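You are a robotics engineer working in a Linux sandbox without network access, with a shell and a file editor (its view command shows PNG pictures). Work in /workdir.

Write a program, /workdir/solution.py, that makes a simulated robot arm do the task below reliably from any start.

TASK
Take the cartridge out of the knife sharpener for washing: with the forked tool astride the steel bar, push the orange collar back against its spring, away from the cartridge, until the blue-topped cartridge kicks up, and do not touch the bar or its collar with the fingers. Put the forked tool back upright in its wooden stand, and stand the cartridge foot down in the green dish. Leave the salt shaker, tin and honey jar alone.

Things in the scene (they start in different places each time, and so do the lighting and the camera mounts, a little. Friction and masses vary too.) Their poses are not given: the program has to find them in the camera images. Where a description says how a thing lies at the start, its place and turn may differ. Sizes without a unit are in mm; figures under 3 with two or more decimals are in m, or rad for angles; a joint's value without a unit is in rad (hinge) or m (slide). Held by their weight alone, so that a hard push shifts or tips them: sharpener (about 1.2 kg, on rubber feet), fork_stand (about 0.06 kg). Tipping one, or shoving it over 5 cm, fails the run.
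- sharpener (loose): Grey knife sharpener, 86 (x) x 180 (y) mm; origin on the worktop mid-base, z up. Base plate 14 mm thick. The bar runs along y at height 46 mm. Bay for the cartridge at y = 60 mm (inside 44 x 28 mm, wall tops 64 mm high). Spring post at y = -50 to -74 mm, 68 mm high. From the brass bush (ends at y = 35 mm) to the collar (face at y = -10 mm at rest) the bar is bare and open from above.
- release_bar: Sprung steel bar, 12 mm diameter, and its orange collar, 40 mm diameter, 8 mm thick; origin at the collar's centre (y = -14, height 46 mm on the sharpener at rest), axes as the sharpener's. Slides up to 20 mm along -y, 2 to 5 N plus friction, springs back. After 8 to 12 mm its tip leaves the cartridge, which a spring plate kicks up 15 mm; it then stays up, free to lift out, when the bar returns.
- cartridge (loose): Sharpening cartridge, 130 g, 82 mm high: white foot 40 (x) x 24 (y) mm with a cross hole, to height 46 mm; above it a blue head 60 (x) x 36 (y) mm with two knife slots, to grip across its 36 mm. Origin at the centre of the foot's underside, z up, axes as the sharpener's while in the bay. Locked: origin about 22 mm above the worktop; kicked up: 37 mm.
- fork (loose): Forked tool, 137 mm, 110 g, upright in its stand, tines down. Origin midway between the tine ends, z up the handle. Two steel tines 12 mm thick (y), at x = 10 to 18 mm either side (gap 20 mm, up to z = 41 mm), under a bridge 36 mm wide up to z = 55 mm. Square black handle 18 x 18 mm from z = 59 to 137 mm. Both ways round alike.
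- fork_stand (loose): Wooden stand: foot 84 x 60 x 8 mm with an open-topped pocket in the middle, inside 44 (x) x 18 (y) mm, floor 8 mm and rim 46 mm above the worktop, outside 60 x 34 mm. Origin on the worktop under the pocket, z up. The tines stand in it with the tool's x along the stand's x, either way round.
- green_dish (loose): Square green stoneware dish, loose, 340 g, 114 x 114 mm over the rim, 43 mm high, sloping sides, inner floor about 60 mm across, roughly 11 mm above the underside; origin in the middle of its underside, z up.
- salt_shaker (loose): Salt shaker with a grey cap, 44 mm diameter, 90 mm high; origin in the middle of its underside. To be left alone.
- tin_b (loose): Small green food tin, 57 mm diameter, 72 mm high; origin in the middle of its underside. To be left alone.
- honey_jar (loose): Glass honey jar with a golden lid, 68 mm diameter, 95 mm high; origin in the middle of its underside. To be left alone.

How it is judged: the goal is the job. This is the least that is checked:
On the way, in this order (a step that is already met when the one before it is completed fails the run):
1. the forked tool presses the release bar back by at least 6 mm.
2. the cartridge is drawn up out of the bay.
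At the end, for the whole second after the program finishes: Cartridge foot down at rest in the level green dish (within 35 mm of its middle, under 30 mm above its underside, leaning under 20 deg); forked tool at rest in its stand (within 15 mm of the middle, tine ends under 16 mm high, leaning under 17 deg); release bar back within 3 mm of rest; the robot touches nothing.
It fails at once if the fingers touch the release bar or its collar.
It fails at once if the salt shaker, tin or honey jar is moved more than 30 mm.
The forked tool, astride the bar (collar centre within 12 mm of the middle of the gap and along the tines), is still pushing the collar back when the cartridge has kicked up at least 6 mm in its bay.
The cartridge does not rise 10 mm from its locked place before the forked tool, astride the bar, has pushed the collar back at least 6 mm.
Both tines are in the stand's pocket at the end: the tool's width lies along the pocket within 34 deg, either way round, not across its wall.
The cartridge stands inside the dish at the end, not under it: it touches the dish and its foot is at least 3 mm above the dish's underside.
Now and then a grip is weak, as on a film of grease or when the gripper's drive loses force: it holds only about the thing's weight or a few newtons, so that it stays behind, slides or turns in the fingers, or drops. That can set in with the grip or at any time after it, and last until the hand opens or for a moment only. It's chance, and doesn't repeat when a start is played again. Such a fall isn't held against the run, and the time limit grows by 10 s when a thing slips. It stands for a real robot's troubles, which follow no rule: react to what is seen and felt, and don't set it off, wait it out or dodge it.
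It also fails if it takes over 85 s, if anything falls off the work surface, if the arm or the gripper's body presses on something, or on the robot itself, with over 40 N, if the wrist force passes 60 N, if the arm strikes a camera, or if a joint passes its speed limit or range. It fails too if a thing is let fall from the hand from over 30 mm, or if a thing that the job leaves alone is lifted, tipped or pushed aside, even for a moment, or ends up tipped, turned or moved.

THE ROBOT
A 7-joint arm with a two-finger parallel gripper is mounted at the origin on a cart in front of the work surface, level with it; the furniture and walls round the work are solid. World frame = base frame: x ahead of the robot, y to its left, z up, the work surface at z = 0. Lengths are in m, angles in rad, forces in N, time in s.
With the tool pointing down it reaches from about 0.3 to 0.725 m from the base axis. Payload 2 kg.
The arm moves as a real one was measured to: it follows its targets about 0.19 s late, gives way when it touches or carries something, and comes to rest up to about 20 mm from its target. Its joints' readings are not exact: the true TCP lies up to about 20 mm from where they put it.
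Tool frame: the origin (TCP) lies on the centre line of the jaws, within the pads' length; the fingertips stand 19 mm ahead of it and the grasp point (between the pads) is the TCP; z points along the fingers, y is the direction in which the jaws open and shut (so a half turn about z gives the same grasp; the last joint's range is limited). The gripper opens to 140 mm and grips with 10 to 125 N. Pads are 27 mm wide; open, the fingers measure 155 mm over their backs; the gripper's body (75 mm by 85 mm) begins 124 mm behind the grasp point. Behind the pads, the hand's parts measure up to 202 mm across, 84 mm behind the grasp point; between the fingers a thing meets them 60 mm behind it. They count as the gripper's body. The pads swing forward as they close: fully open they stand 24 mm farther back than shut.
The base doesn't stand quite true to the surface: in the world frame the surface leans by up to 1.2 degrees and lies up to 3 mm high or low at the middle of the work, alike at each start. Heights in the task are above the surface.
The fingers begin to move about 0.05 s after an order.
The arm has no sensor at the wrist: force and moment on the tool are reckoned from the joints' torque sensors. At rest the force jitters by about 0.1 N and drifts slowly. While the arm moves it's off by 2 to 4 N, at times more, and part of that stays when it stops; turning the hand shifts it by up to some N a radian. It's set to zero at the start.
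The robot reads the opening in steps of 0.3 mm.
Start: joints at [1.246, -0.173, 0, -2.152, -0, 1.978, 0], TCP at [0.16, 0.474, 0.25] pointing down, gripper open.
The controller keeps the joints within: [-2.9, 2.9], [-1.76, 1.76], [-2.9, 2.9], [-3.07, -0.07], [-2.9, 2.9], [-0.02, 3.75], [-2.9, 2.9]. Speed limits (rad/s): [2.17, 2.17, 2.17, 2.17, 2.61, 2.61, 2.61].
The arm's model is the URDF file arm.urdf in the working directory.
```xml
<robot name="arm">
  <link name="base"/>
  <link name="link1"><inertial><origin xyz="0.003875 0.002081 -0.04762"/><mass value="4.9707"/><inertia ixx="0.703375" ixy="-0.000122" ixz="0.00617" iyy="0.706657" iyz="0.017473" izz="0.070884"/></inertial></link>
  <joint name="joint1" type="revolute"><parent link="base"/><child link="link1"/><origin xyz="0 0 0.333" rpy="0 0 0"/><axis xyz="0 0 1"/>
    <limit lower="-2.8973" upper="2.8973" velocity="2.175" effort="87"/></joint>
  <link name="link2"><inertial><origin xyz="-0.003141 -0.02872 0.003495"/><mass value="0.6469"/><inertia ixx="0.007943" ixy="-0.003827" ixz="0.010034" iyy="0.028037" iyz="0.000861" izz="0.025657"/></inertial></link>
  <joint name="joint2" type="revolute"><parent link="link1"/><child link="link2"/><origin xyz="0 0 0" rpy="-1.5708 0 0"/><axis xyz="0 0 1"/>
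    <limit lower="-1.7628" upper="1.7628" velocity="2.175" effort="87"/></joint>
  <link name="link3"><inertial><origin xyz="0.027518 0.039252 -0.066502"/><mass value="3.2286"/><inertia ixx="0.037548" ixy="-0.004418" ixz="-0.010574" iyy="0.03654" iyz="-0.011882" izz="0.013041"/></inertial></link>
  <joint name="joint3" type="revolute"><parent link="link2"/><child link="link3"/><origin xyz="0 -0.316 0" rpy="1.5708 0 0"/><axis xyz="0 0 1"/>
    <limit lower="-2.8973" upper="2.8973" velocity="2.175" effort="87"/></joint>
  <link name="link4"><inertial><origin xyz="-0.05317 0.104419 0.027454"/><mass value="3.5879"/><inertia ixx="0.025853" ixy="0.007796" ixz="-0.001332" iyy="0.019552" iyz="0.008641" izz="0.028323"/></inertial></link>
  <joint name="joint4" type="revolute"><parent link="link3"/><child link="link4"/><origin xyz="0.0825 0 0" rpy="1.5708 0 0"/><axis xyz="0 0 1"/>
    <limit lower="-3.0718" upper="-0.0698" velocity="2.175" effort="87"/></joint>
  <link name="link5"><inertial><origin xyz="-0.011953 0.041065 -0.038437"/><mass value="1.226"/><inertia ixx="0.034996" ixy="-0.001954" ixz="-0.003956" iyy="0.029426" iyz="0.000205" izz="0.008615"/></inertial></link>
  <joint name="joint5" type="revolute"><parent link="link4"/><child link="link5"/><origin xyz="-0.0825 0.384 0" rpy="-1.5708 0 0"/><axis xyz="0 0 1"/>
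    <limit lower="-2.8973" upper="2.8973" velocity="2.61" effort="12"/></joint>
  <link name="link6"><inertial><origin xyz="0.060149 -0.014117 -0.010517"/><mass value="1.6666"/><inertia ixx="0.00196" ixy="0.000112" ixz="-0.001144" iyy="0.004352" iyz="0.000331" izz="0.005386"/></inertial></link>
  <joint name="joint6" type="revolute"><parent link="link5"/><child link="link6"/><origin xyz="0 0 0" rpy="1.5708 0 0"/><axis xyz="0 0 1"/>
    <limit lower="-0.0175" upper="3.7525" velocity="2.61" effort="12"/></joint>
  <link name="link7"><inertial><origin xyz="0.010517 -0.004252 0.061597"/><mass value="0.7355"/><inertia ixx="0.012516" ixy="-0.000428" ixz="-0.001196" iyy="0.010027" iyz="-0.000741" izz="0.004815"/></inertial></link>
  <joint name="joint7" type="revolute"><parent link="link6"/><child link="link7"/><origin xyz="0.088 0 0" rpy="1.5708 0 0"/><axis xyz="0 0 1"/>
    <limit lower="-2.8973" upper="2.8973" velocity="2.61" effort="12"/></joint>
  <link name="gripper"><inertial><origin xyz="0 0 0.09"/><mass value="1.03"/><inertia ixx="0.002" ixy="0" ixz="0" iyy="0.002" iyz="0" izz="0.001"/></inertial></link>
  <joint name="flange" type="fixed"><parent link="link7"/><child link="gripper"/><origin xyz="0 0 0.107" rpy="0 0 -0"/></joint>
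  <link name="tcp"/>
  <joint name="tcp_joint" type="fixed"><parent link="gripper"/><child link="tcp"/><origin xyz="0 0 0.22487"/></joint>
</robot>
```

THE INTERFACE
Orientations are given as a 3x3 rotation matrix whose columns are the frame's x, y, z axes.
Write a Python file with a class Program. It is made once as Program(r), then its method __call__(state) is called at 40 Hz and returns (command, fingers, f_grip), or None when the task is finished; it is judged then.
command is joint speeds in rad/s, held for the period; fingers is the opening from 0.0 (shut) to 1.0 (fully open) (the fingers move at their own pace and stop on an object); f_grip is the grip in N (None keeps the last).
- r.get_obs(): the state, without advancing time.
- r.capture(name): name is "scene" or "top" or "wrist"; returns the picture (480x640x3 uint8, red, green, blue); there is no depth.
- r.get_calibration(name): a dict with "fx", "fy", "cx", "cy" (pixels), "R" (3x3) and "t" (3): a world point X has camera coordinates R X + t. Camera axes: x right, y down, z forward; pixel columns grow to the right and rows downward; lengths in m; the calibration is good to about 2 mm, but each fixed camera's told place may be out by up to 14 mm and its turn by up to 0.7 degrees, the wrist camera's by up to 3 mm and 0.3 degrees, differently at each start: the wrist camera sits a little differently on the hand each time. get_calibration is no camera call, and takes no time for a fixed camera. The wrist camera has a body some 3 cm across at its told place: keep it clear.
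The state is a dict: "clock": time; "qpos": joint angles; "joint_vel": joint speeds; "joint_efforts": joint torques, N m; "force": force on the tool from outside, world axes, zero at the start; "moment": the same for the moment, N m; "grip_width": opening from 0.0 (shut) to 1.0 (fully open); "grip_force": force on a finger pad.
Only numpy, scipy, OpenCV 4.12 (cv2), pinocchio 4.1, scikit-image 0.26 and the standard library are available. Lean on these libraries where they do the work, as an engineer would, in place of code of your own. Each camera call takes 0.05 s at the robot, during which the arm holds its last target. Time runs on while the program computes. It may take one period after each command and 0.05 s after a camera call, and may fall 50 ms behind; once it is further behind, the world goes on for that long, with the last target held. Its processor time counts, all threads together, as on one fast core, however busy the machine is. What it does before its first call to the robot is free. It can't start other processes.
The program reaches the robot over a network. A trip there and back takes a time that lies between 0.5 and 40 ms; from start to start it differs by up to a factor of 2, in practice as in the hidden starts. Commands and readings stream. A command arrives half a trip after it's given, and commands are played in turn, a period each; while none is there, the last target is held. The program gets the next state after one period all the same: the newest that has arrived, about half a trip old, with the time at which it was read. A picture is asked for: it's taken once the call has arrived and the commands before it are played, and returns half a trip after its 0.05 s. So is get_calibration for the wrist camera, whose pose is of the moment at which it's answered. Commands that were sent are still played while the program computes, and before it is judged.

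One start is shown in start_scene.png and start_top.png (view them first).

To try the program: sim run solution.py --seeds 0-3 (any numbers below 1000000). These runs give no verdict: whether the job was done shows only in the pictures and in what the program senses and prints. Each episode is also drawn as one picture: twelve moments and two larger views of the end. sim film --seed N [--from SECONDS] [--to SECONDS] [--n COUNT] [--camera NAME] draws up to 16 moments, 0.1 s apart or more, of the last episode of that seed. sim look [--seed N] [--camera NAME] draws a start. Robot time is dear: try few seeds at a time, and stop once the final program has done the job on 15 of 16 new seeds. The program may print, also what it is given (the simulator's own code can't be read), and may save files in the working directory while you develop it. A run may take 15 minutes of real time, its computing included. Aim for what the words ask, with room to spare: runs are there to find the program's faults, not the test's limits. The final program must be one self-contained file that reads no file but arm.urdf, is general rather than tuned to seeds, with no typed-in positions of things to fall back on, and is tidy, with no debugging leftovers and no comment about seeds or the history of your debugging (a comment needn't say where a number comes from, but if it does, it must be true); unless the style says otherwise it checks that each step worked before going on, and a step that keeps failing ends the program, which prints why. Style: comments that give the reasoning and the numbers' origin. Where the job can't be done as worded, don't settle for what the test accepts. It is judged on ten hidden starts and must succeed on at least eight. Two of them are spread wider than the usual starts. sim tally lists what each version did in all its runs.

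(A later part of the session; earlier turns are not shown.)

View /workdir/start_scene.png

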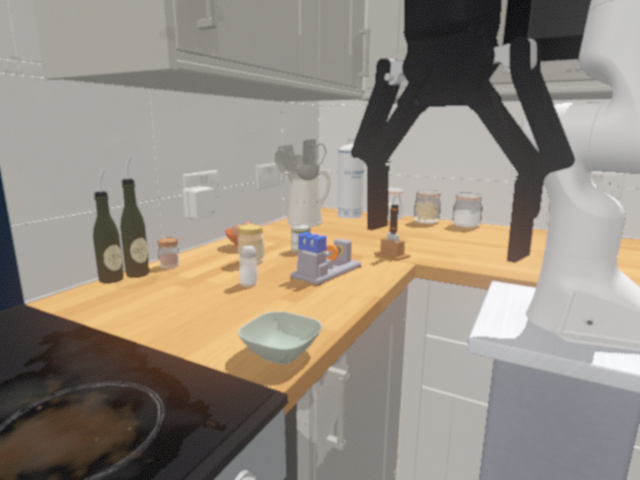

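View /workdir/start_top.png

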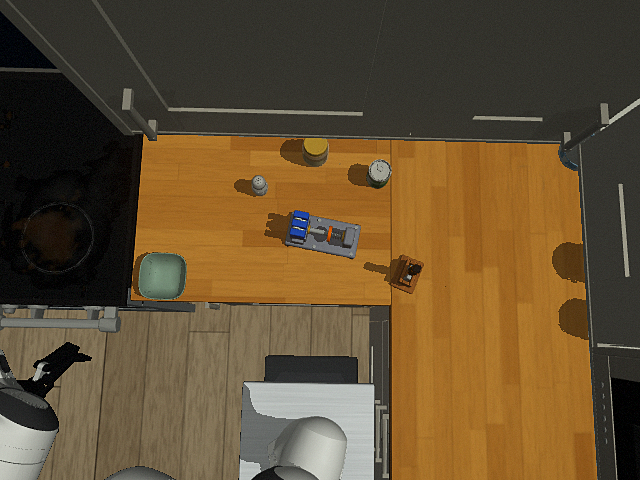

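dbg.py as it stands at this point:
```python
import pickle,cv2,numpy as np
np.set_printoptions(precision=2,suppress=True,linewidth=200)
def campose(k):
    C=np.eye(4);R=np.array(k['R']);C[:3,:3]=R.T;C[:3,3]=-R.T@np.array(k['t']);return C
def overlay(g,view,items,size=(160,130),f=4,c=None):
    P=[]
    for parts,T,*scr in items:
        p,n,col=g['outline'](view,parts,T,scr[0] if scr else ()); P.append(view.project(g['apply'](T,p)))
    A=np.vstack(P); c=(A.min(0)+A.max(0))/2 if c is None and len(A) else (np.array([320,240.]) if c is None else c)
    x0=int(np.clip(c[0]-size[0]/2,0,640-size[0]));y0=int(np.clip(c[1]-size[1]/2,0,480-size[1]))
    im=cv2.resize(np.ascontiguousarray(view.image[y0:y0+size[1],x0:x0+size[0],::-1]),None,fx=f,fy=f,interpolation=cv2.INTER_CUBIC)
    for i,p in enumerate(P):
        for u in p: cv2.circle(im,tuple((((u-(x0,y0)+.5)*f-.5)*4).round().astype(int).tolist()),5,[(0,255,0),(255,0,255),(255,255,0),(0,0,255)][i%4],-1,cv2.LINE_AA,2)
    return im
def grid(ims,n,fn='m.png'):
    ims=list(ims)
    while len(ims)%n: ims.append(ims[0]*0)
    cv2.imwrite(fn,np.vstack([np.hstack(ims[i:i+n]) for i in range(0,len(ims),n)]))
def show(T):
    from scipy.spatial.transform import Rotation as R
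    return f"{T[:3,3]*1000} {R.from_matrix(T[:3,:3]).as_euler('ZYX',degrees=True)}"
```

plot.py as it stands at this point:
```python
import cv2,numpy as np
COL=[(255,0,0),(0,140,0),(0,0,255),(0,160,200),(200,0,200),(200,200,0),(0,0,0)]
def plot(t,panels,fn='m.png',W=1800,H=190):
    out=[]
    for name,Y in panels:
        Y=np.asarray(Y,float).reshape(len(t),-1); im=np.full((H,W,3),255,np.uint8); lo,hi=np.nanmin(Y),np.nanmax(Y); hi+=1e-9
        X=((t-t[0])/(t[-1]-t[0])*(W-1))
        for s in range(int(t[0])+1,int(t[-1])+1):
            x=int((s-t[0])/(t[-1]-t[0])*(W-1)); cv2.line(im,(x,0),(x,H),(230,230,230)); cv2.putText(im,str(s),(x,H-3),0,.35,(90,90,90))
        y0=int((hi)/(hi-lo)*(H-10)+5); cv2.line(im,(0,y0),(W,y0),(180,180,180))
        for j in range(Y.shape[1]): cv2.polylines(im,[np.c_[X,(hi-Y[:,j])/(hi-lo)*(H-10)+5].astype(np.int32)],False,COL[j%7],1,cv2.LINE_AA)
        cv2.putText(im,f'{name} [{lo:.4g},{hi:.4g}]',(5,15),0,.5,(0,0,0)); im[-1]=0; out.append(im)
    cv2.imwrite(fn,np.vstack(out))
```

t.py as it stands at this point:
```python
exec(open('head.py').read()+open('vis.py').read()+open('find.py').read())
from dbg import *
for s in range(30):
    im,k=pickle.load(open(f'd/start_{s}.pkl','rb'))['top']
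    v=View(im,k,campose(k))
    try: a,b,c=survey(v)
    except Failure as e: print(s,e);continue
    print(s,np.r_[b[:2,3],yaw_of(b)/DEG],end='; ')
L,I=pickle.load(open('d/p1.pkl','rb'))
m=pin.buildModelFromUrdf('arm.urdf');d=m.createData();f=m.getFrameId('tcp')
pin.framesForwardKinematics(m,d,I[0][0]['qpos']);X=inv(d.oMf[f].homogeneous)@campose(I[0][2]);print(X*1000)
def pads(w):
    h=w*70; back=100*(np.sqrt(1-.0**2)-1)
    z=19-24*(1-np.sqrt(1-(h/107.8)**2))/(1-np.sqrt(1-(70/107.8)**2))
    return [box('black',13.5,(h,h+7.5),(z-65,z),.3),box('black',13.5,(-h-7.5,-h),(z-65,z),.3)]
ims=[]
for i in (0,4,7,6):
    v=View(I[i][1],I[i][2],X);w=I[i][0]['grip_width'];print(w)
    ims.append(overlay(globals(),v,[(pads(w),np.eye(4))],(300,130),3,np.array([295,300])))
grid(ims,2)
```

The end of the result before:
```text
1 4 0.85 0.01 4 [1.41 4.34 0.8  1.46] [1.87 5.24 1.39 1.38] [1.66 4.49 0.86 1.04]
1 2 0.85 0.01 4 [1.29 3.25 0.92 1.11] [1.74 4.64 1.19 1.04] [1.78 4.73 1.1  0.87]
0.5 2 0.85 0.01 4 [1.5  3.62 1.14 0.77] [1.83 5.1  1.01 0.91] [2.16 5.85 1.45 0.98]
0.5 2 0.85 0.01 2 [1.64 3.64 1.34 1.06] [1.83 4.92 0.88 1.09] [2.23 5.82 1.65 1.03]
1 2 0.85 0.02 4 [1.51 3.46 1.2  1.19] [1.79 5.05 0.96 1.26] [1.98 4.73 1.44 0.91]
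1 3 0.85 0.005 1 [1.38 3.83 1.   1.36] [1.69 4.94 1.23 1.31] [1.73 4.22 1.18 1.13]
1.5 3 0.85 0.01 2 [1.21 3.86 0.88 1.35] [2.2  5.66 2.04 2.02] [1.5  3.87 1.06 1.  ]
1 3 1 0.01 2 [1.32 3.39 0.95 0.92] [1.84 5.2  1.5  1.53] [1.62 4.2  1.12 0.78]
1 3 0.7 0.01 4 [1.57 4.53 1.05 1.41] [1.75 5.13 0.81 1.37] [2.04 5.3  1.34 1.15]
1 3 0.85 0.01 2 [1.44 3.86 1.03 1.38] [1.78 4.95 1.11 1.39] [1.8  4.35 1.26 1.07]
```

```bash
cd /workdir; sed -i 's/^KP, KI, COMP, V0, EG = .*/KP, KI, COMP, V0, EG = 1.0, 2.5, 0.9, 0.01, 3.0/' arm.py
cat > task.py <<'E'


def pads(opening):
    half = 70 * opening
    swing = (1 - np.sqrt(1 - (half / 108) ** 2)) / (1 - np.sqrt(1 - (70 / 108) ** 2))
    z = 19 - 24 * swing
    return [box("black", 13.5, y, (z - 65, z), 0.3) for y in ((half, half + 7.5), (-half - 7.5, -half))]


def fingers(opening):
    half = 70 * opening
    return pads(opening) + [box(None, 19, y, (-100, -24)) for y in ((half + 4, half + 50), (-half - 50, -half - 4))]

FORK = TINES + HANDLE
DOWN = turn(x=np.pi)

def ease(u):
    return u ** 3 * (10 - 15 * u + 6 * u * u)

def between(A, B, u):
    T = np.eye(4)
    T[:3, :3] = A[:3, :3] @ pin.exp3(u * pin.log3(A[:3, :3].T @ B[:3, :3]))
    T[:3, 3] = A[:3, 3] + u * (B[:3, 3] - A[:3, 3])
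    return T


class Program:
    def __init__(self, r):
        self.r, self.arm = r, Arm()
        self.opening, self.force = 0.5, 60.0
        self.steps = self.run()

    def __call__(self, state):
        self.state = state
        self.q = np.array(state["qpos"])
        if self.arm.q_ref is None:
            self.arm.begin(self.q)
        try:
            next(self.steps)
        except StopIteration:
            return None
        except Failure as why:
            print("stopped:", why)
            return None
        return self.arm.command(self.q), self.opening, self.force

    def say(self, *a):
        pass

    @property
    def hand(self):
        return self.arm.fk(self.q)

    def wait(self, seconds):
        for _ in range(round(seconds / DT)):
            yield

    def settle(self, tolerance=1.0 * MM, longest=0.6):
        for i in range(round(longest / DT)):
            off = apply(self.hand, [0, 0, 0.07]) - apply(self.arm.ref, [0, 0, 0.07])
            if i >= DELAY and np.linalg.norm(off) < tolerance and np.abs(self.state["joint_vel"]).max() < 0.015:
                return
            yield

    def swing(self, goal):
        q0 = self.arm.q_ref
        q1 = self.arm.ik(goal, q0, 40)
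        n = round(max(0.8, 1.875 * (np.abs(q1 - q0) / SPEED_LIMIT).max() / 0.6) / DT)
        for i in range(1, n + 1):
            self.arm.q_ref = q0 + (q1 - q0) * ease(i / n)
            yield
        self.arm.ref = goal

    def move(self, goal, speed=0.25, limit=None):
        start = self.arm.ref
        distance = np.linalg.norm(goal[:3, 3] - start[:3, 3])
        angle = np.linalg.norm(pin.log3(start[:3, :3].T @ goal[:3, :3]))
        n = round(max(0.3, distance / speed, 2.4 * np.sqrt(distance), angle / 0.6) / DT)
        f0 = np.array(self.state["force"])
        for i in range(1, n + 1):
            self.arm.ref = between(start, goal, ease(i / n))
            self.arm.q_ref = self.arm.ik(self.arm.ref, self.arm.q_ref, 2)
            yield
            if limit and np.linalg.norm(self.state["force"] - f0) > limit:
                self.say("contact", self.state["force"] - f0)
                return False
        return True

    def look(self):
        yield from self.settle()
        before = self.q
        image = self.r.capture("wrist")
        yield
        self.seen_hand = self.arm.fk((before + self.q) / 2)
        self.fingers = (fingers(self.state["grip_width"]), self.seen_hand)
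        return View(image, self.lens, self.seen_hand @ self.mount)

    def grip(self, opening):
        self.opening = opening
        widths = []
        for i in range(80):
            yield
            widths.append(self.state["grip_width"])
            if i > 8 and abs(widths[-1] - widths[-5]) < 0.003:
                break

    def lean(self, *things):
        x = max(T[0, 3] for T in things)
        return np.clip(np.arcsin(np.clip((x - 0.46) / 0.28, 0, 1)), 8 * DEG, 28 * DEG)

    def run(self):
        top = self.r.get_calibration("top")
        self.lens = self.r.get_calibration("wrist")
        def pose(k):
            T = np.eye(4); T[:3, :3], T[:3, 3] = k["R"], k["t"]
            return inv(T)
        self.mount = inv(self.hand) @ pose(self.lens)
        sharp, stand, dish = survey(View(self.r.capture("top"), top, pose(top)))
        grasp = shift(z=102 * MM) @ turn(y=-self.lean(sharp, stand)) @ DOWN
        yield from self.swing(stand @ shift(z=0.125) @ grasp)
        view = yield from self.look()
        H, share = fit(view, pads(self.state["grip_width"]), self.seen_hand, [2, 2, 2, .2, .2, .2], reaches=(8, 5, 3, 2, 2))
        self.say("mount", inv(self.seen_hand) @ H, share)
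        self.mount = inv(H) @ view.pose
        view.pose = self.seen_hand @ self.mount
        T, s = slide(view, LOADED_STAND, stand, 56, [self.fingers])
        T, share = fit(view, LOADED_STAND, T, [30, 30, 15, 2, 2, 5], stand, [self.fingers], (8, 6, 4, 2.5, 2))
        self.say("stand", T, s, share, inv(stand) @ T)
        shifted = T[:3, 3] - stand[:3, 3]
        stand = T
        yield from self.move(stand @ shift(z=0.075) @ grasp)
        view = yield from self.look()
        stand, share = fit(view, LOADED_STAND, stand, [5, 5, 5, 1.5, 1.5, 3], None, [self.fingers])
        self.say("stand", stand, share)
        fork, share = fit(view, FORK, stand @ shift(z=8 * MM), [2, 2, .3, 2, 2, 1], None, [self.fingers, (STAND, stand)])
        self.say("fork", inv(stand) @ fork, share)
        yield from self.move(fork @ grasp, 0.1)
        yield from self.look()
        yield from self.grip(0)
        held = inv(self.hand) @ fork
        self.say("gripped", self.state["grip_width"] * 140, self.state["grip_force"], held, inv(grasp))
        yield from self.look()
        yield from self.move(stand @ shift(z=0.065) @ inv(held), 0.1)
        view = yield from self.look()
        T, share = fit(view, FORK, self.seen_hand @ held, [2, 1, 2, .5, 2, .5], None, [self.fingers])
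        self.say("in hand", inv(self.seen_hand @ held) @ T, share)
        S, share = fit(view, STAND, stand, [5, 5, 2, 1, 1, 3], None, [self.fingers, (FORK, T)])
        self.say("stand", inv(stand) @ S, share)
        yield from self.move(stand @ shift(z=0.14) @ inv(held))
        yield from self.move(shift(z=shifted[2]) @ sharp @ shift(0, .012, 0.14) @ inv(held))
        view = yield from self.look()
        scr = [self.fingers, (FORK, self.seen_hand @ held)]
        T, s = slide(view, LOADED_SHARPENER, sharp, 56, scr)
        sharp, share = fit(view, LOADED_SHARPENER, T, [30, 30, 15, 2, 2, 5], sharp, scr, (8, 6, 4, 2.5, 2))
        self.say("sharp", sharp, s, share)
        yield from self.move(sharp @ shift(0, .012, 0.14) @ inv(held))
        yield from self.move(sharp @ shift(0, .012, 0.068) @ inv(held))
        view = yield from self.look()
        scr = [self.fingers, (FORK, self.seen_hand @ held)]
        sharp, share = fit(view, LOADED_SHARPENER, sharp, [5, 5, 5, 1.5, 1.5, 3], None, scr)
        self.say("sharp", sharp, share)
        T, share = fit(view, FORK, self.seen_hand @ held, [2, 1, 2, .5, 2, .5], None, [self.fingers])
        self.say("in hand", inv(self.seen_hand @ held) @ T, share)
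        yield from self.move(sharp @ shift(0, .010, 0.064) @ inv(held))
        yield from self.settle()
        yield from self.move(sharp @ shift(0, .008, 0.026) @ inv(held), 0.04, 8)
        yield from self.look()
        yield from self.move(sharp @ shift(0, -.019, 0.026) @ inv(held), 0.025, 12)
        view = yield from self.look()
        scr = [self.fingers, (FORK, self.seen_hand @ held)]
        T, share = fit(view, COLLAR, sharp @ shift(y=-.014), [1, 6, 1, .5, .5, .5], None, scr)
        self.say("collar", inv(sharp) @ T, share)
        cart, share = fit(view, HEAD, sharp @ shift(0, .06, .037), [2, 2, 8, 2, 2, 2], None, scr)
        self.say("cart", inv(sharp) @ cart, share)
        yield from self.move(sharp @ shift(0, .008, 0.026) @ inv(held), 0.05)
        yield from self.move(sharp @ shift(0, .008, 0.14) @ inv(held))
        yield from self.move(stand @ shift(z=0.14) @ inv(held))
        yield from self.move(stand @ shift(z=0.06) @ inv(held))
        view = yield from self.look()
        T, share = fit(view, FORK, self.seen_hand @ held, [2, 1, 2, .5, 2, .5], None, [self.fingers])
        self.say("in hand", inv(self.seen_hand @ held) @ T, share)
        S, share = fit(view, STAND, stand, [5, 5, 2, 1, 1, 3], None, [self.fingers, (FORK, T)])
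        self.say("stand", inv(stand) @ S, share)
        yield from self.move(S @ shift(z=0.056) @ inv(held))
        yield from self.settle()
        yield from self.move(S @ shift(z=0.008) @ inv(held), 0.04, 6)
        yield from self.look()
        yield from self.grip(0.55)
        yield from self.move(S @ shift(z=0.10) @ inv(held))
        yield from self.look()
        grasp = shift(z=64 * MM) @ turn(y=-self.lean(cart, dish)) @ DOWN
        yield from self.move(cart @ shift(z=0.1) @ grasp)
        yield from self.move(cart @ shift(z=0.06) @ grasp)
        view = yield from self.look()
        sharp, share = fit(view, SHARPENER + COLLAR, sharp, [5, 5, 5, 1.5, 1.5, 3], None, [self.fingers, (HEAD, cart)])
        self.say("sharp", sharp, share)
        cart, share = fit(view, HEAD, sharp @ shift(0, .06, .037), [2, 2, 3, 2, 2, 2], None, [self.fingers])
        self.say("cart", inv(sharp) @ cart, share)
        yield from self.move(cart @ grasp, 0.1)
        yield from self.look()
        yield from self.grip(0)
        held = inv(self.hand) @ cart
        self.say("gripped", self.state["grip_width"] * 140, self.state["grip_force"])
        yield from self.move(cart @ shift(z=0.04) @ inv(held), 0.06, 15)
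        yield from self.look()
        yield from self.move(cart @ shift(z=0.08) @ inv(held))
        above = upright(dish[:3, 3] + (0, 0, 0.115 + sharp[2, 3]), 0.0)
        yield from self.move(above @ inv(held))
        view = yield from self.look()
        scr = [self.fingers, (HEAD + FOOT, self.seen_hand @ held)]
        T, s = slide(view, DISH, dish, 56, scr)
        dish, share = fit(view, DISH, T, [30, 30, 15, 1.5, 1.5, 8], dish, scr, (8, 6, 4, 2.5, 2))
        self.say("dish", dish, s, share)
        base = dish @ turn(z=-yaw_of(dish))
        yield from self.move(base @ shift(z=0.055) @ inv(held))
        view = yield from self.look()
        scr = [self.fingers, (HEAD + FOOT, self.seen_hand @ held)]
        dish, share = fit(view, DISH, dish, [5, 5, 5, 1.5, 1.5, 3], None, scr)
        self.say("dish", dish, share)
        base = dish @ turn(z=-yaw_of(dish))
        yield from self.move(base @ shift(z=0.02) @ inv(held))
        yield from self.move(base @ shift(z=0.0) @ inv(held), 0.015, 4)
        self.say("down", inv(dish) @ self.hand @ held)
        yield from self.grip(0.55)
        yield from self.move(base @ shift(z=0.09) @ inv(held))
        yield from self.look()
E
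cat > wrap.py <<'E'

import pickle as _pk, time as _tm
_P=Program; _fit=fit; _FITS=[]
def fit(view,parts,start,sigma,prior=None,screens=(),*a,**k):
    r=_fit(view,parts,start,sigma,prior,screens,*a,**k); _FITS.append((view,parts,start,r,screens)); return r
def _pp(parts): return [(p.colour,p.points) for p in parts]
class Program(_P):
    def __init__(s,r):
        super().__init__(r); s.log=[]; s.views=[]; s.fn='d/run_%d.pkl'%(_tm.time()*1e6); print(s.fn); _FITS.clear()
    def say(s,*a):
        def f(x):
            if isinstance(x,np.ndarray) and x.shape==(4,4): return str(np.round(x[:3,3]*1000,1))+str(np.round(Rotation.from_matrix(x[:3,:3]).as_euler('ZYX',degrees=True),1))
            if isinstance(x,(float,np.floating,np.ndarray)): return str(np.round(x,2))
            return str(x)
        with np.printoptions(suppress=True): print('%.1f'%s.state['clock'],*map(f,a))
    def look(s,*a,**k):
        v=yield from super().look(*a,**k)
        s.views.append((v,s.state,s.seen_hand)); return v
    def __call__(s,st):
        try: out=super().__call__(st)
        except Exception:
            import traceback; traceback.print_exc(); out=None
        if out is not None: s.log.append((st,s.arm.past[0].copy(),s.arm.target.copy(),out,s.arm.load.copy()))
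        if out is None or (st['clock']>83.5 and not hasattr(s,'dumped')):
            s.dumped=1
            vs=[v for v,_,_ in s.views]
            for f in _FITS:
                if not any(f[0] is v for v in vs): vs.append(f[0])
            meta={id(v):(a,b) for v,a,b in s.views}
            _pk.dump(dict(log=s.log,views=[(v.image,dict(fx=v.focal[0],fy=v.focal[1],cx=v.centre[0],cy=v.centre[1]),v.pose,*meta.get(id(v),(None,None))) for v in vs],
              fits=[([i for i,v in enumerate(vs) if v is f[0]][0],_pp(f[1]),f[2],f[3],[(_pp(p),T) for p,T in f[4]]) for f in _FITS]),open(s.fn,'wb'))
        return out
E
cat > go.sh <<'E'
#!/bin/bash
cd /workdir
cat head.py vis.py find.py arm.py task.py > solution.py
cat solution.py wrap.py > dev.py
sim run dev.py --seeds $1 > o.txt
python3 - <<'P'
import re,os
for blk in re.split(r'(?m)^(?=seed \d+:)',open('o.txt').read()):
    m=re.match(r'seed (\d+):.*?(d/run_\d+.pkl)',blk,re.S)
    if m and os.path.exists(m[2]): os.rename(m[2],f'd/s{m[1]}.pkl')
P
grep -v d/run_ o.txt
E
cat > v.py <<'E'
import sys
exec(open('solution.py').read())
from dbg import *
from plot import plot
def load(s):
    D=pickle.load(open(f'd/s{s}.pkl','rb')); D['V']=[View(*v[:3]) for v in D['views']]; return D
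def up(pp): return [Part(c,p/MM) for c,p in pp]
def pics(s,a=0,b=99,size=(200,170),f=2,n=5):
    D=load(s);ims=[]
    for i,v in list(enumerate(D['V']))[a:b]:
        it=[(up(F[1]),F[3][0],[(up(p),T) for p,T in F[4]]) for F in D['fits'] if F[0]==i]
        st=D['views'][i][3]
        im=overlay(globals(),v,it or [([box('grey',.5,.5,.5,.1)],v.pose@shift(.3,0,.1))],size,f,np.array([300,235.]) if st else None)
        cv2.putText(im,f"{i} t={st['clock']:.1f}" if st else f'{i}',(3,14),0,.5,(255,255,255)); ims.append(im)
    grid(ims,n)
def track(s,a=0,b=99):
    L=[l for l in load(s)['log'] if a<l[0]['clock']<b];A=Arm();t=np.array([l[0]['clock'] for l in L]);P=[0,0,.08]
    E=[(apply(A.fk(l[0]['qpos']),P)-apply(A.fk(l[1]),P))*1000 for l in L]
    plot(t,[('err mm',np.clip(E,-6,6)),('tcp',[A.fk(l[0]['qpos'])[:3,3] for l in L]),('F',[l[0]['force'] for l in L]),('qerr',[np.clip(l[1]-l[0]['qpos'],-.02,.02) for l in L]),('load',[l[4] for l in L]),('grip',[(l[0]['grip_width']*140,l[0]['grip_force']) for l in L])],'p.png',H=220)
if __name__=='__main__': eval(sys.argv[1])
E
chmod +x go.sh; ./go.sh 1; python3 v.py 'pics(1),track(1)'
```

View /workdir/m.png

View /workdir/p.png

```text
seed 1: ran (37.5 s, 0.23 s of it while the program computed)
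  peaks (forces smoothed over 0.04 s; joint_speed as a share of its limit): {'wrist_N': 4.0, 'joint_speed': 0.61}
  printed:
    3.6 mount [ 1.1  2.2 -2.9][0.  0.  0.1] 0.43
    3.6 stand [ 471.1 -333.6   -1.4][13.2 -1.  -2.4] 0.64 0.92 [ 12.8 -43.5  -1.4][ 1.2 -1.  -2.4]
    4.8 stand [ 469.3 -332.    -1. ][13.4 -0.8 -2.6] 0.93
    4.8 fork [ 0.3 -0.3  8. ][-0.4 -0.1 -0.2] 0.84
    6.6 gripped 17.14 58.27 [-18.4   0.9  99.2][  0.1 -10.5 179.9] [-18.7  -0.  100.3][   0.   -10.6 -180. ]
    8.5 in hand [1.6 0.7 0.4][ 0.  -0.1 -0.2] 0.83
    8.5 stand [-0.2 -0.5  0.3][-0.3 -0.1  0.2] 0.99
    11.2 sharp [542.8 112.2   6.3][20.  -1.8  0.2] 0.67 0.92
    13.0 sharp [540.3 112.    5. ][20.1 -1.9 -0.1] 0.89
    13.0 in hand [ 1.2  0.6 -0.1][-0.   0.3 -0.2] 0.31
    16.6 collar [ -0.9 -11.6  -0.3][ 0.  -0.2 -0.1] 1.0
    16.6 cart [-0.2 62.3 32. ][-0.1 -0.1 -2.8] 0.9
    21.1 in hand [1.8 0.6 0.5][ 0.1 -0.2 -0.2] 0.84
    21.1 stand [ 0.3 -0.5  0.5][-0.3 -0.1  0. ] 1.0
    27.8 sharp [540.8 116.8   8.2][20.6 -1.5  1.4] 0.8
    27.8 cart [ 0.4 60.5 30.7][-1.1  0.9 -3.2] 0.93
    29.4 gripped 34.27 59.74
    32.6 dish [462.9 347.8   3.3][-40.9  -1.    1.1] 0.6 1.0
    34.0 dish [460.9 347.6   2.9][-41.   -1.8   1.8] 1.0
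    34.4 contact [ 0.71 -1.87  3.96]
    34.4 down [-1.7 -0.7 14.6][40.8 -0.   0.1]
seed 1 drawn, picture: /workdir/pics/film_34_1.png
1 run
```

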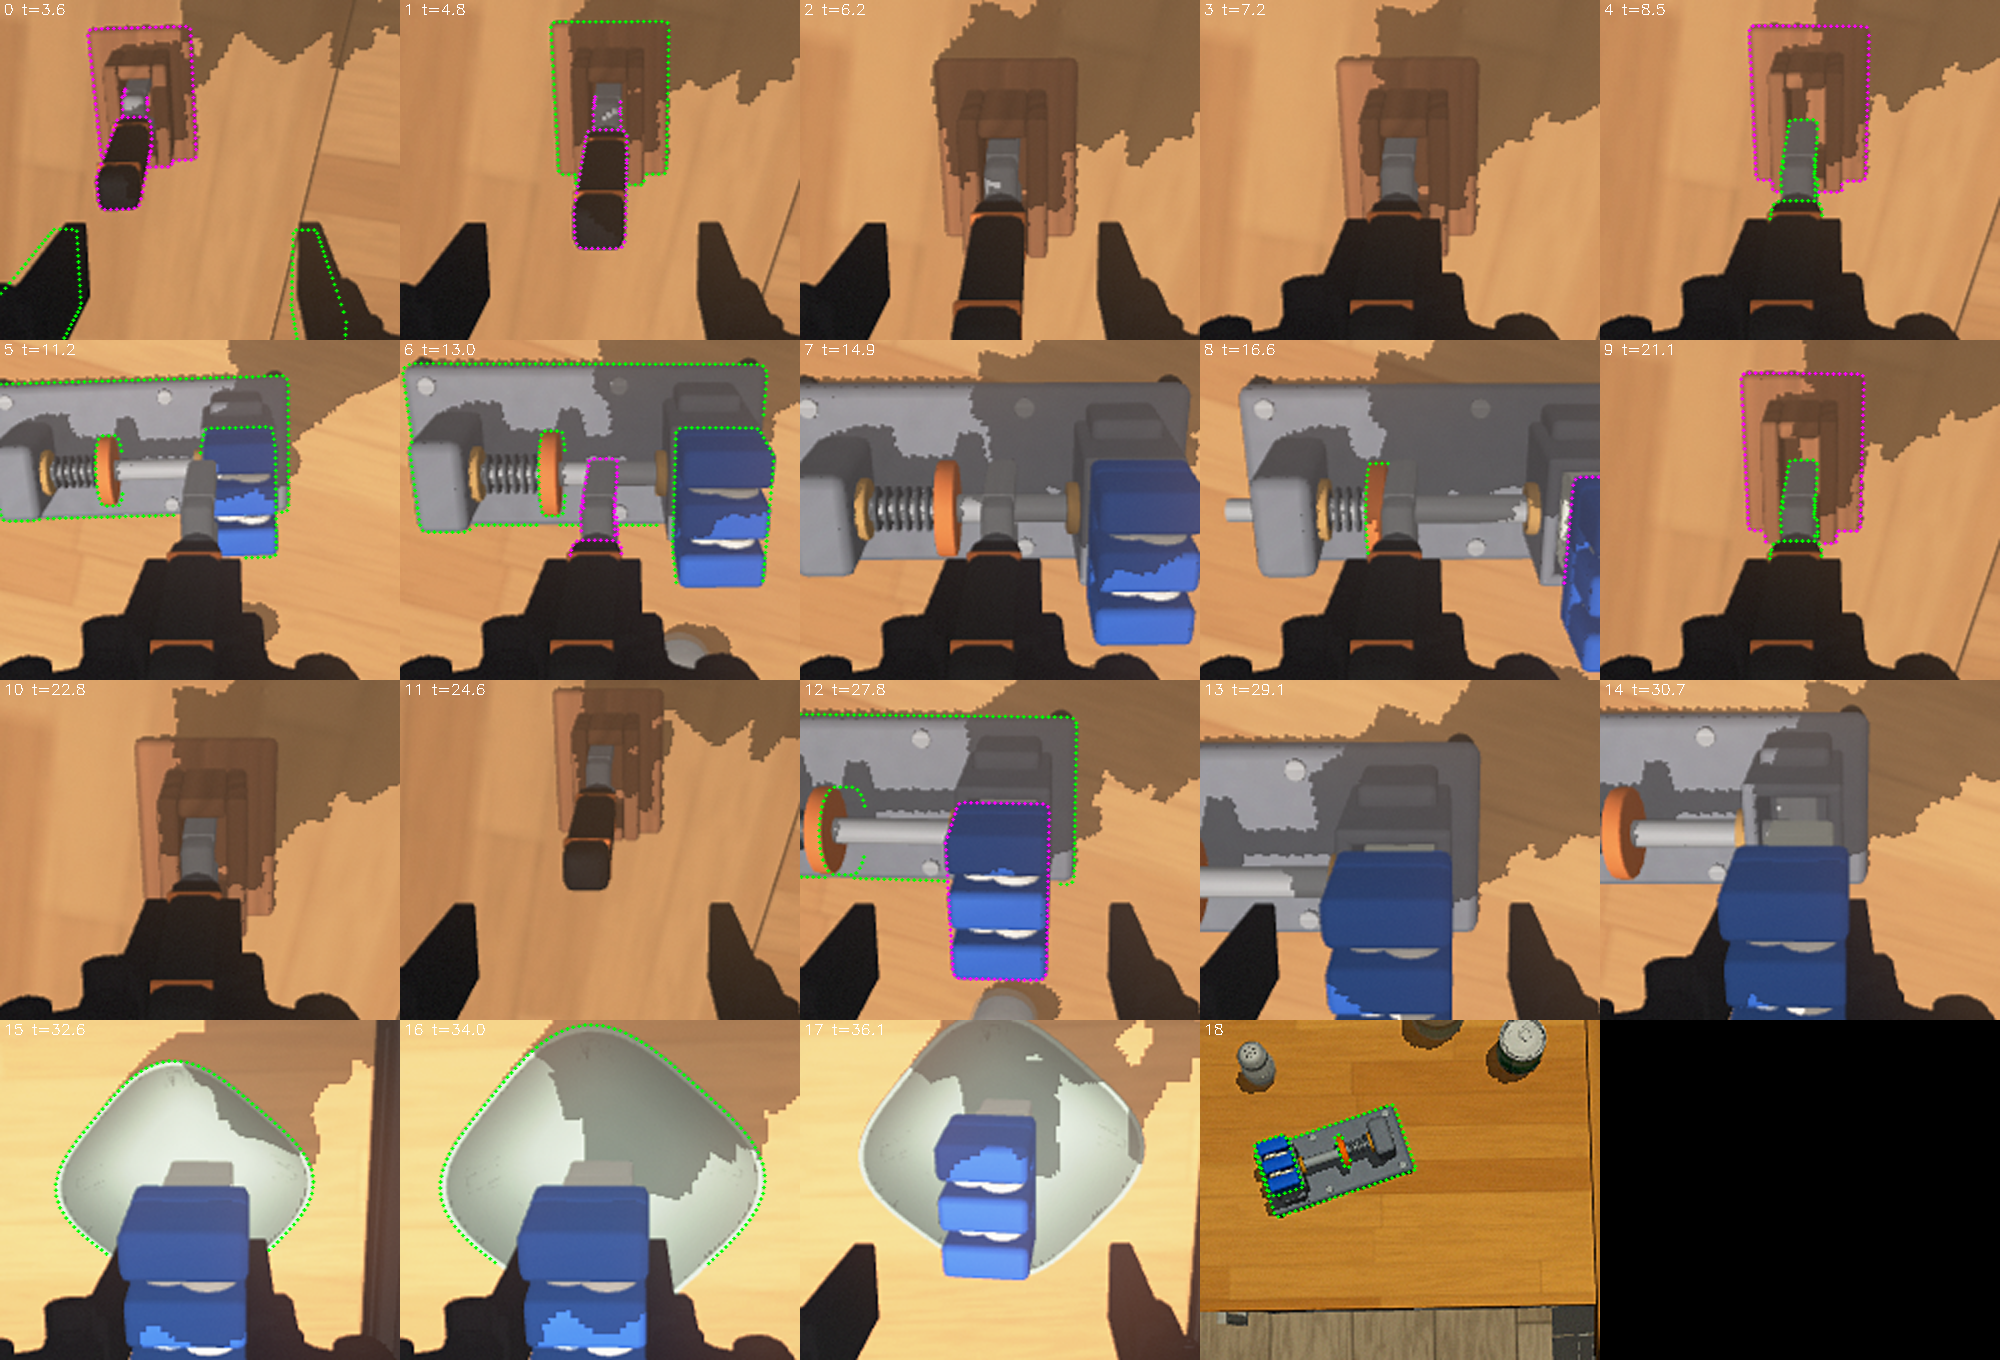

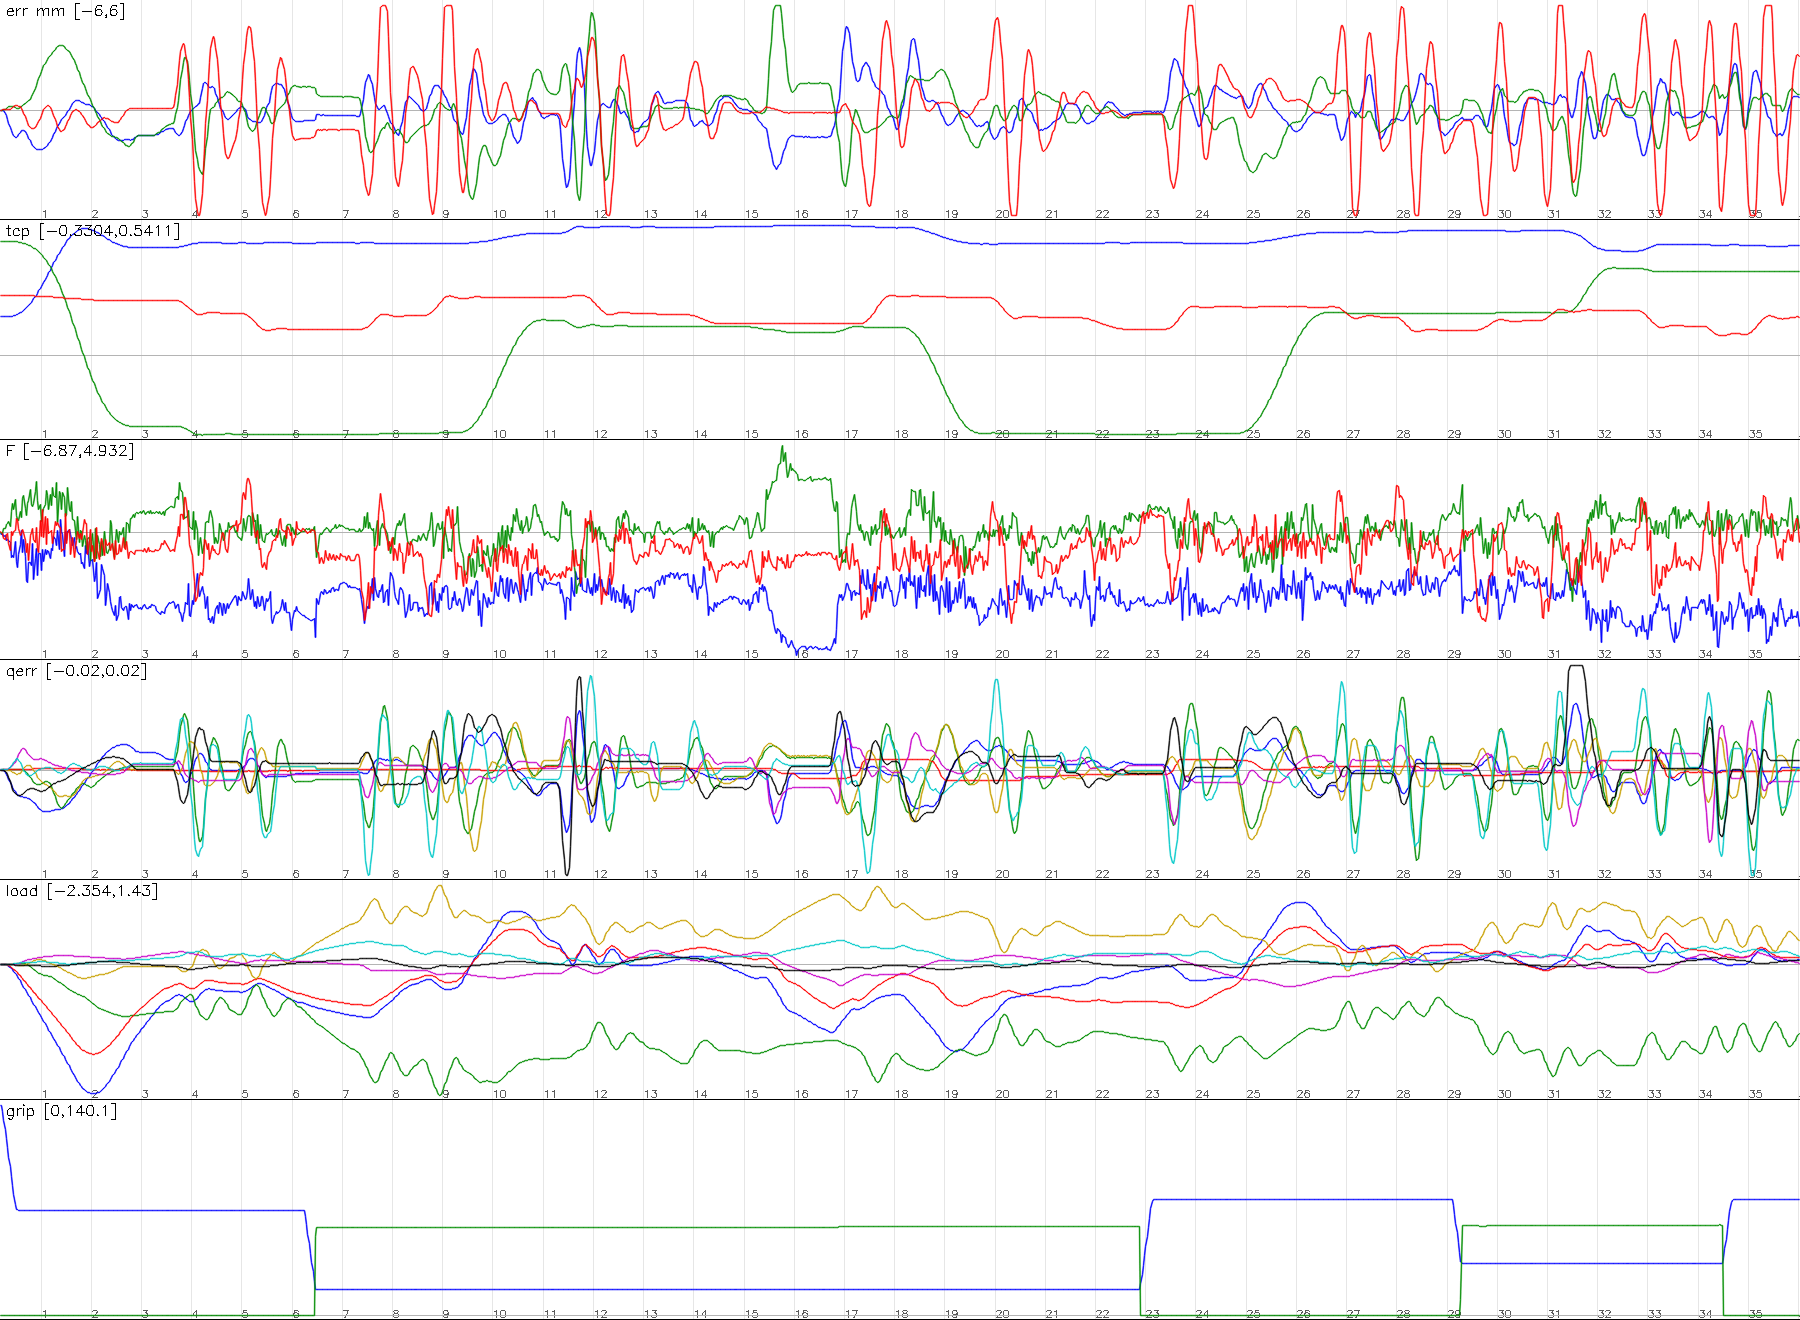

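```bash
cd /workdir; cat > t.py <<'E'
exec(open('v.py').read().split("if __name")[0])
from scipy.optimize import least_squares
from scipy.signal import savgol_filter,lfilter
np.set_printoptions(precision=3)
L=load(1)['log']
t=np.array([l[0]['clock'] for l in L]);q=np.array([l[0]['qpos'] for l in L]);qc=np.array([l[2] for l in L]);v=np.array([l[0]['joint_vel'] for l in L])
A_=Arm();m,d=A_.model,A_.data
a=np.gradient(v,DT,axis=0); vq=np.gradient(q,DT,axis=0)
for s in (-1,0,1,2): print(s,np.median(np.abs(np.roll(vq,s,0)-v)[np.abs(v)>.1]))
g=np.array([pin.computeGeneralizedGravity(m,d,x).copy() for x in q])
dyn=np.array([pin.rnea(m,d,q[i],v[i],a[i]).copy() for i in range(len(q))])-g
J=np.array([A_.jacobian(x,A_.flange).copy() for x in q])
A=np.einsum('nki,nkj->nij',J[:,:3],J[:,:3]);B=np.einsum('nki,nkj->nij',J[:,3:],J[:,3:])
mv=np.abs(v)>.02; bad=np.convolve(np.r_[1,np.diff(t)>.03],np.ones(9),'same')>0; mv[bad]=0; mv[(t>15)&(t<17.2)]=0
hold=np.array([l[0]['grip_force']>5 for l in L]); w=J[:,2,:]*hold[:,None]*1.15
n=np.arange(len(t))
def res(p):
    al=np.exp(-DT/max(p[40],1e-4)); f=qc[0]+lfilter([1-al],[1,-al],qc-qc[0],axis=0)
    e=np.stack([np.interp(n-p[39],n,f[:,j]) for j in range(7)],1)-q
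    K=np.diag(p[:7])+p[7]*A+p[8]*B; D=np.diag(p[9:16])+p[16]*A+p[17]*B
    return np.einsum('nij,nj->ni',K,e)-np.einsum('nij,nj->ni',D,v)-dyn-p[18:25]*np.sign(v)-p[25:32]-p[32:39]*a-w
for d0,f0 in((2.3,.02),(1.5,.05),(3.3,.01)):
    p0=np.r_[40,30,50,25,35,25,10,400,15,4,6,5,5,3,2,1,37,2,np.ones(7)*.5,np.zeros(14),d0,f0]
    r=least_squares(lambda p:np.r_[res(p)[mv],(p[:7]-p0[:7])*.3],p0,loss='soft_l1',f_scale=.2,x_scale='jac')
    print(r.cost,mv.sum(),r.x[:9],r.x[9:18],'\n  fr',r.x[18:25],r.x[25:32],r.x[32:])
E
python3 t.py
```

```text
-1 0.02465080996306676
0 0.0011761917103902952
1 0.02543059519571557
2 0.05070155459096963
16.66563047820418 3881 [ 34.865  29.794  50.008  24.802  34.108  23.909   9.38  390.198  15.419] [ 4.262  7.666 22.164  5.66   3.471  2.215  1.138 34.803  1.915] 
  fr [0.733 1.076 0.237 0.945 1.16  0.577 0.379] [-0.116 -1.161  0.07   0.374  0.005  0.046  0.003] [ 0.008  0.101 -0.041  0.081  0.059  0.038  0.037  3.667  0.014]
16.665630478230067 3881 [ 34.865  29.794  50.008  24.802  34.108  23.909   9.38  390.198  15.419] [ 4.262  7.666 22.164  5.66   3.471  2.215  1.138 34.803  1.915] 
  fr [0.733 1.076 0.237 0.945 1.16  0.577 0.379] [-0.116 -1.161  0.07   0.374  0.005  0.046  0.003] [ 0.008  0.101 -0.041  0.081  0.059  0.038  0.037  3.667  0.014]
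16.665630478206065 3881 [ 34.865  29.794  50.008  24.802  34.108  23.909   9.38  390.198  15.419] [ 4.262  7.666 22.164  5.66   3.471  2.215  1.138 34.803  1.915] 
  fr [0.733 1.076 0.237 0.945 1.16  0.577 0.379] [-0.116 -1.161  0.07   0.374  0.005  0.046  0.003] [ 0.008  0.101 -0.041  0.081  0.059  0.038  0.037  3.667  0.014]
```

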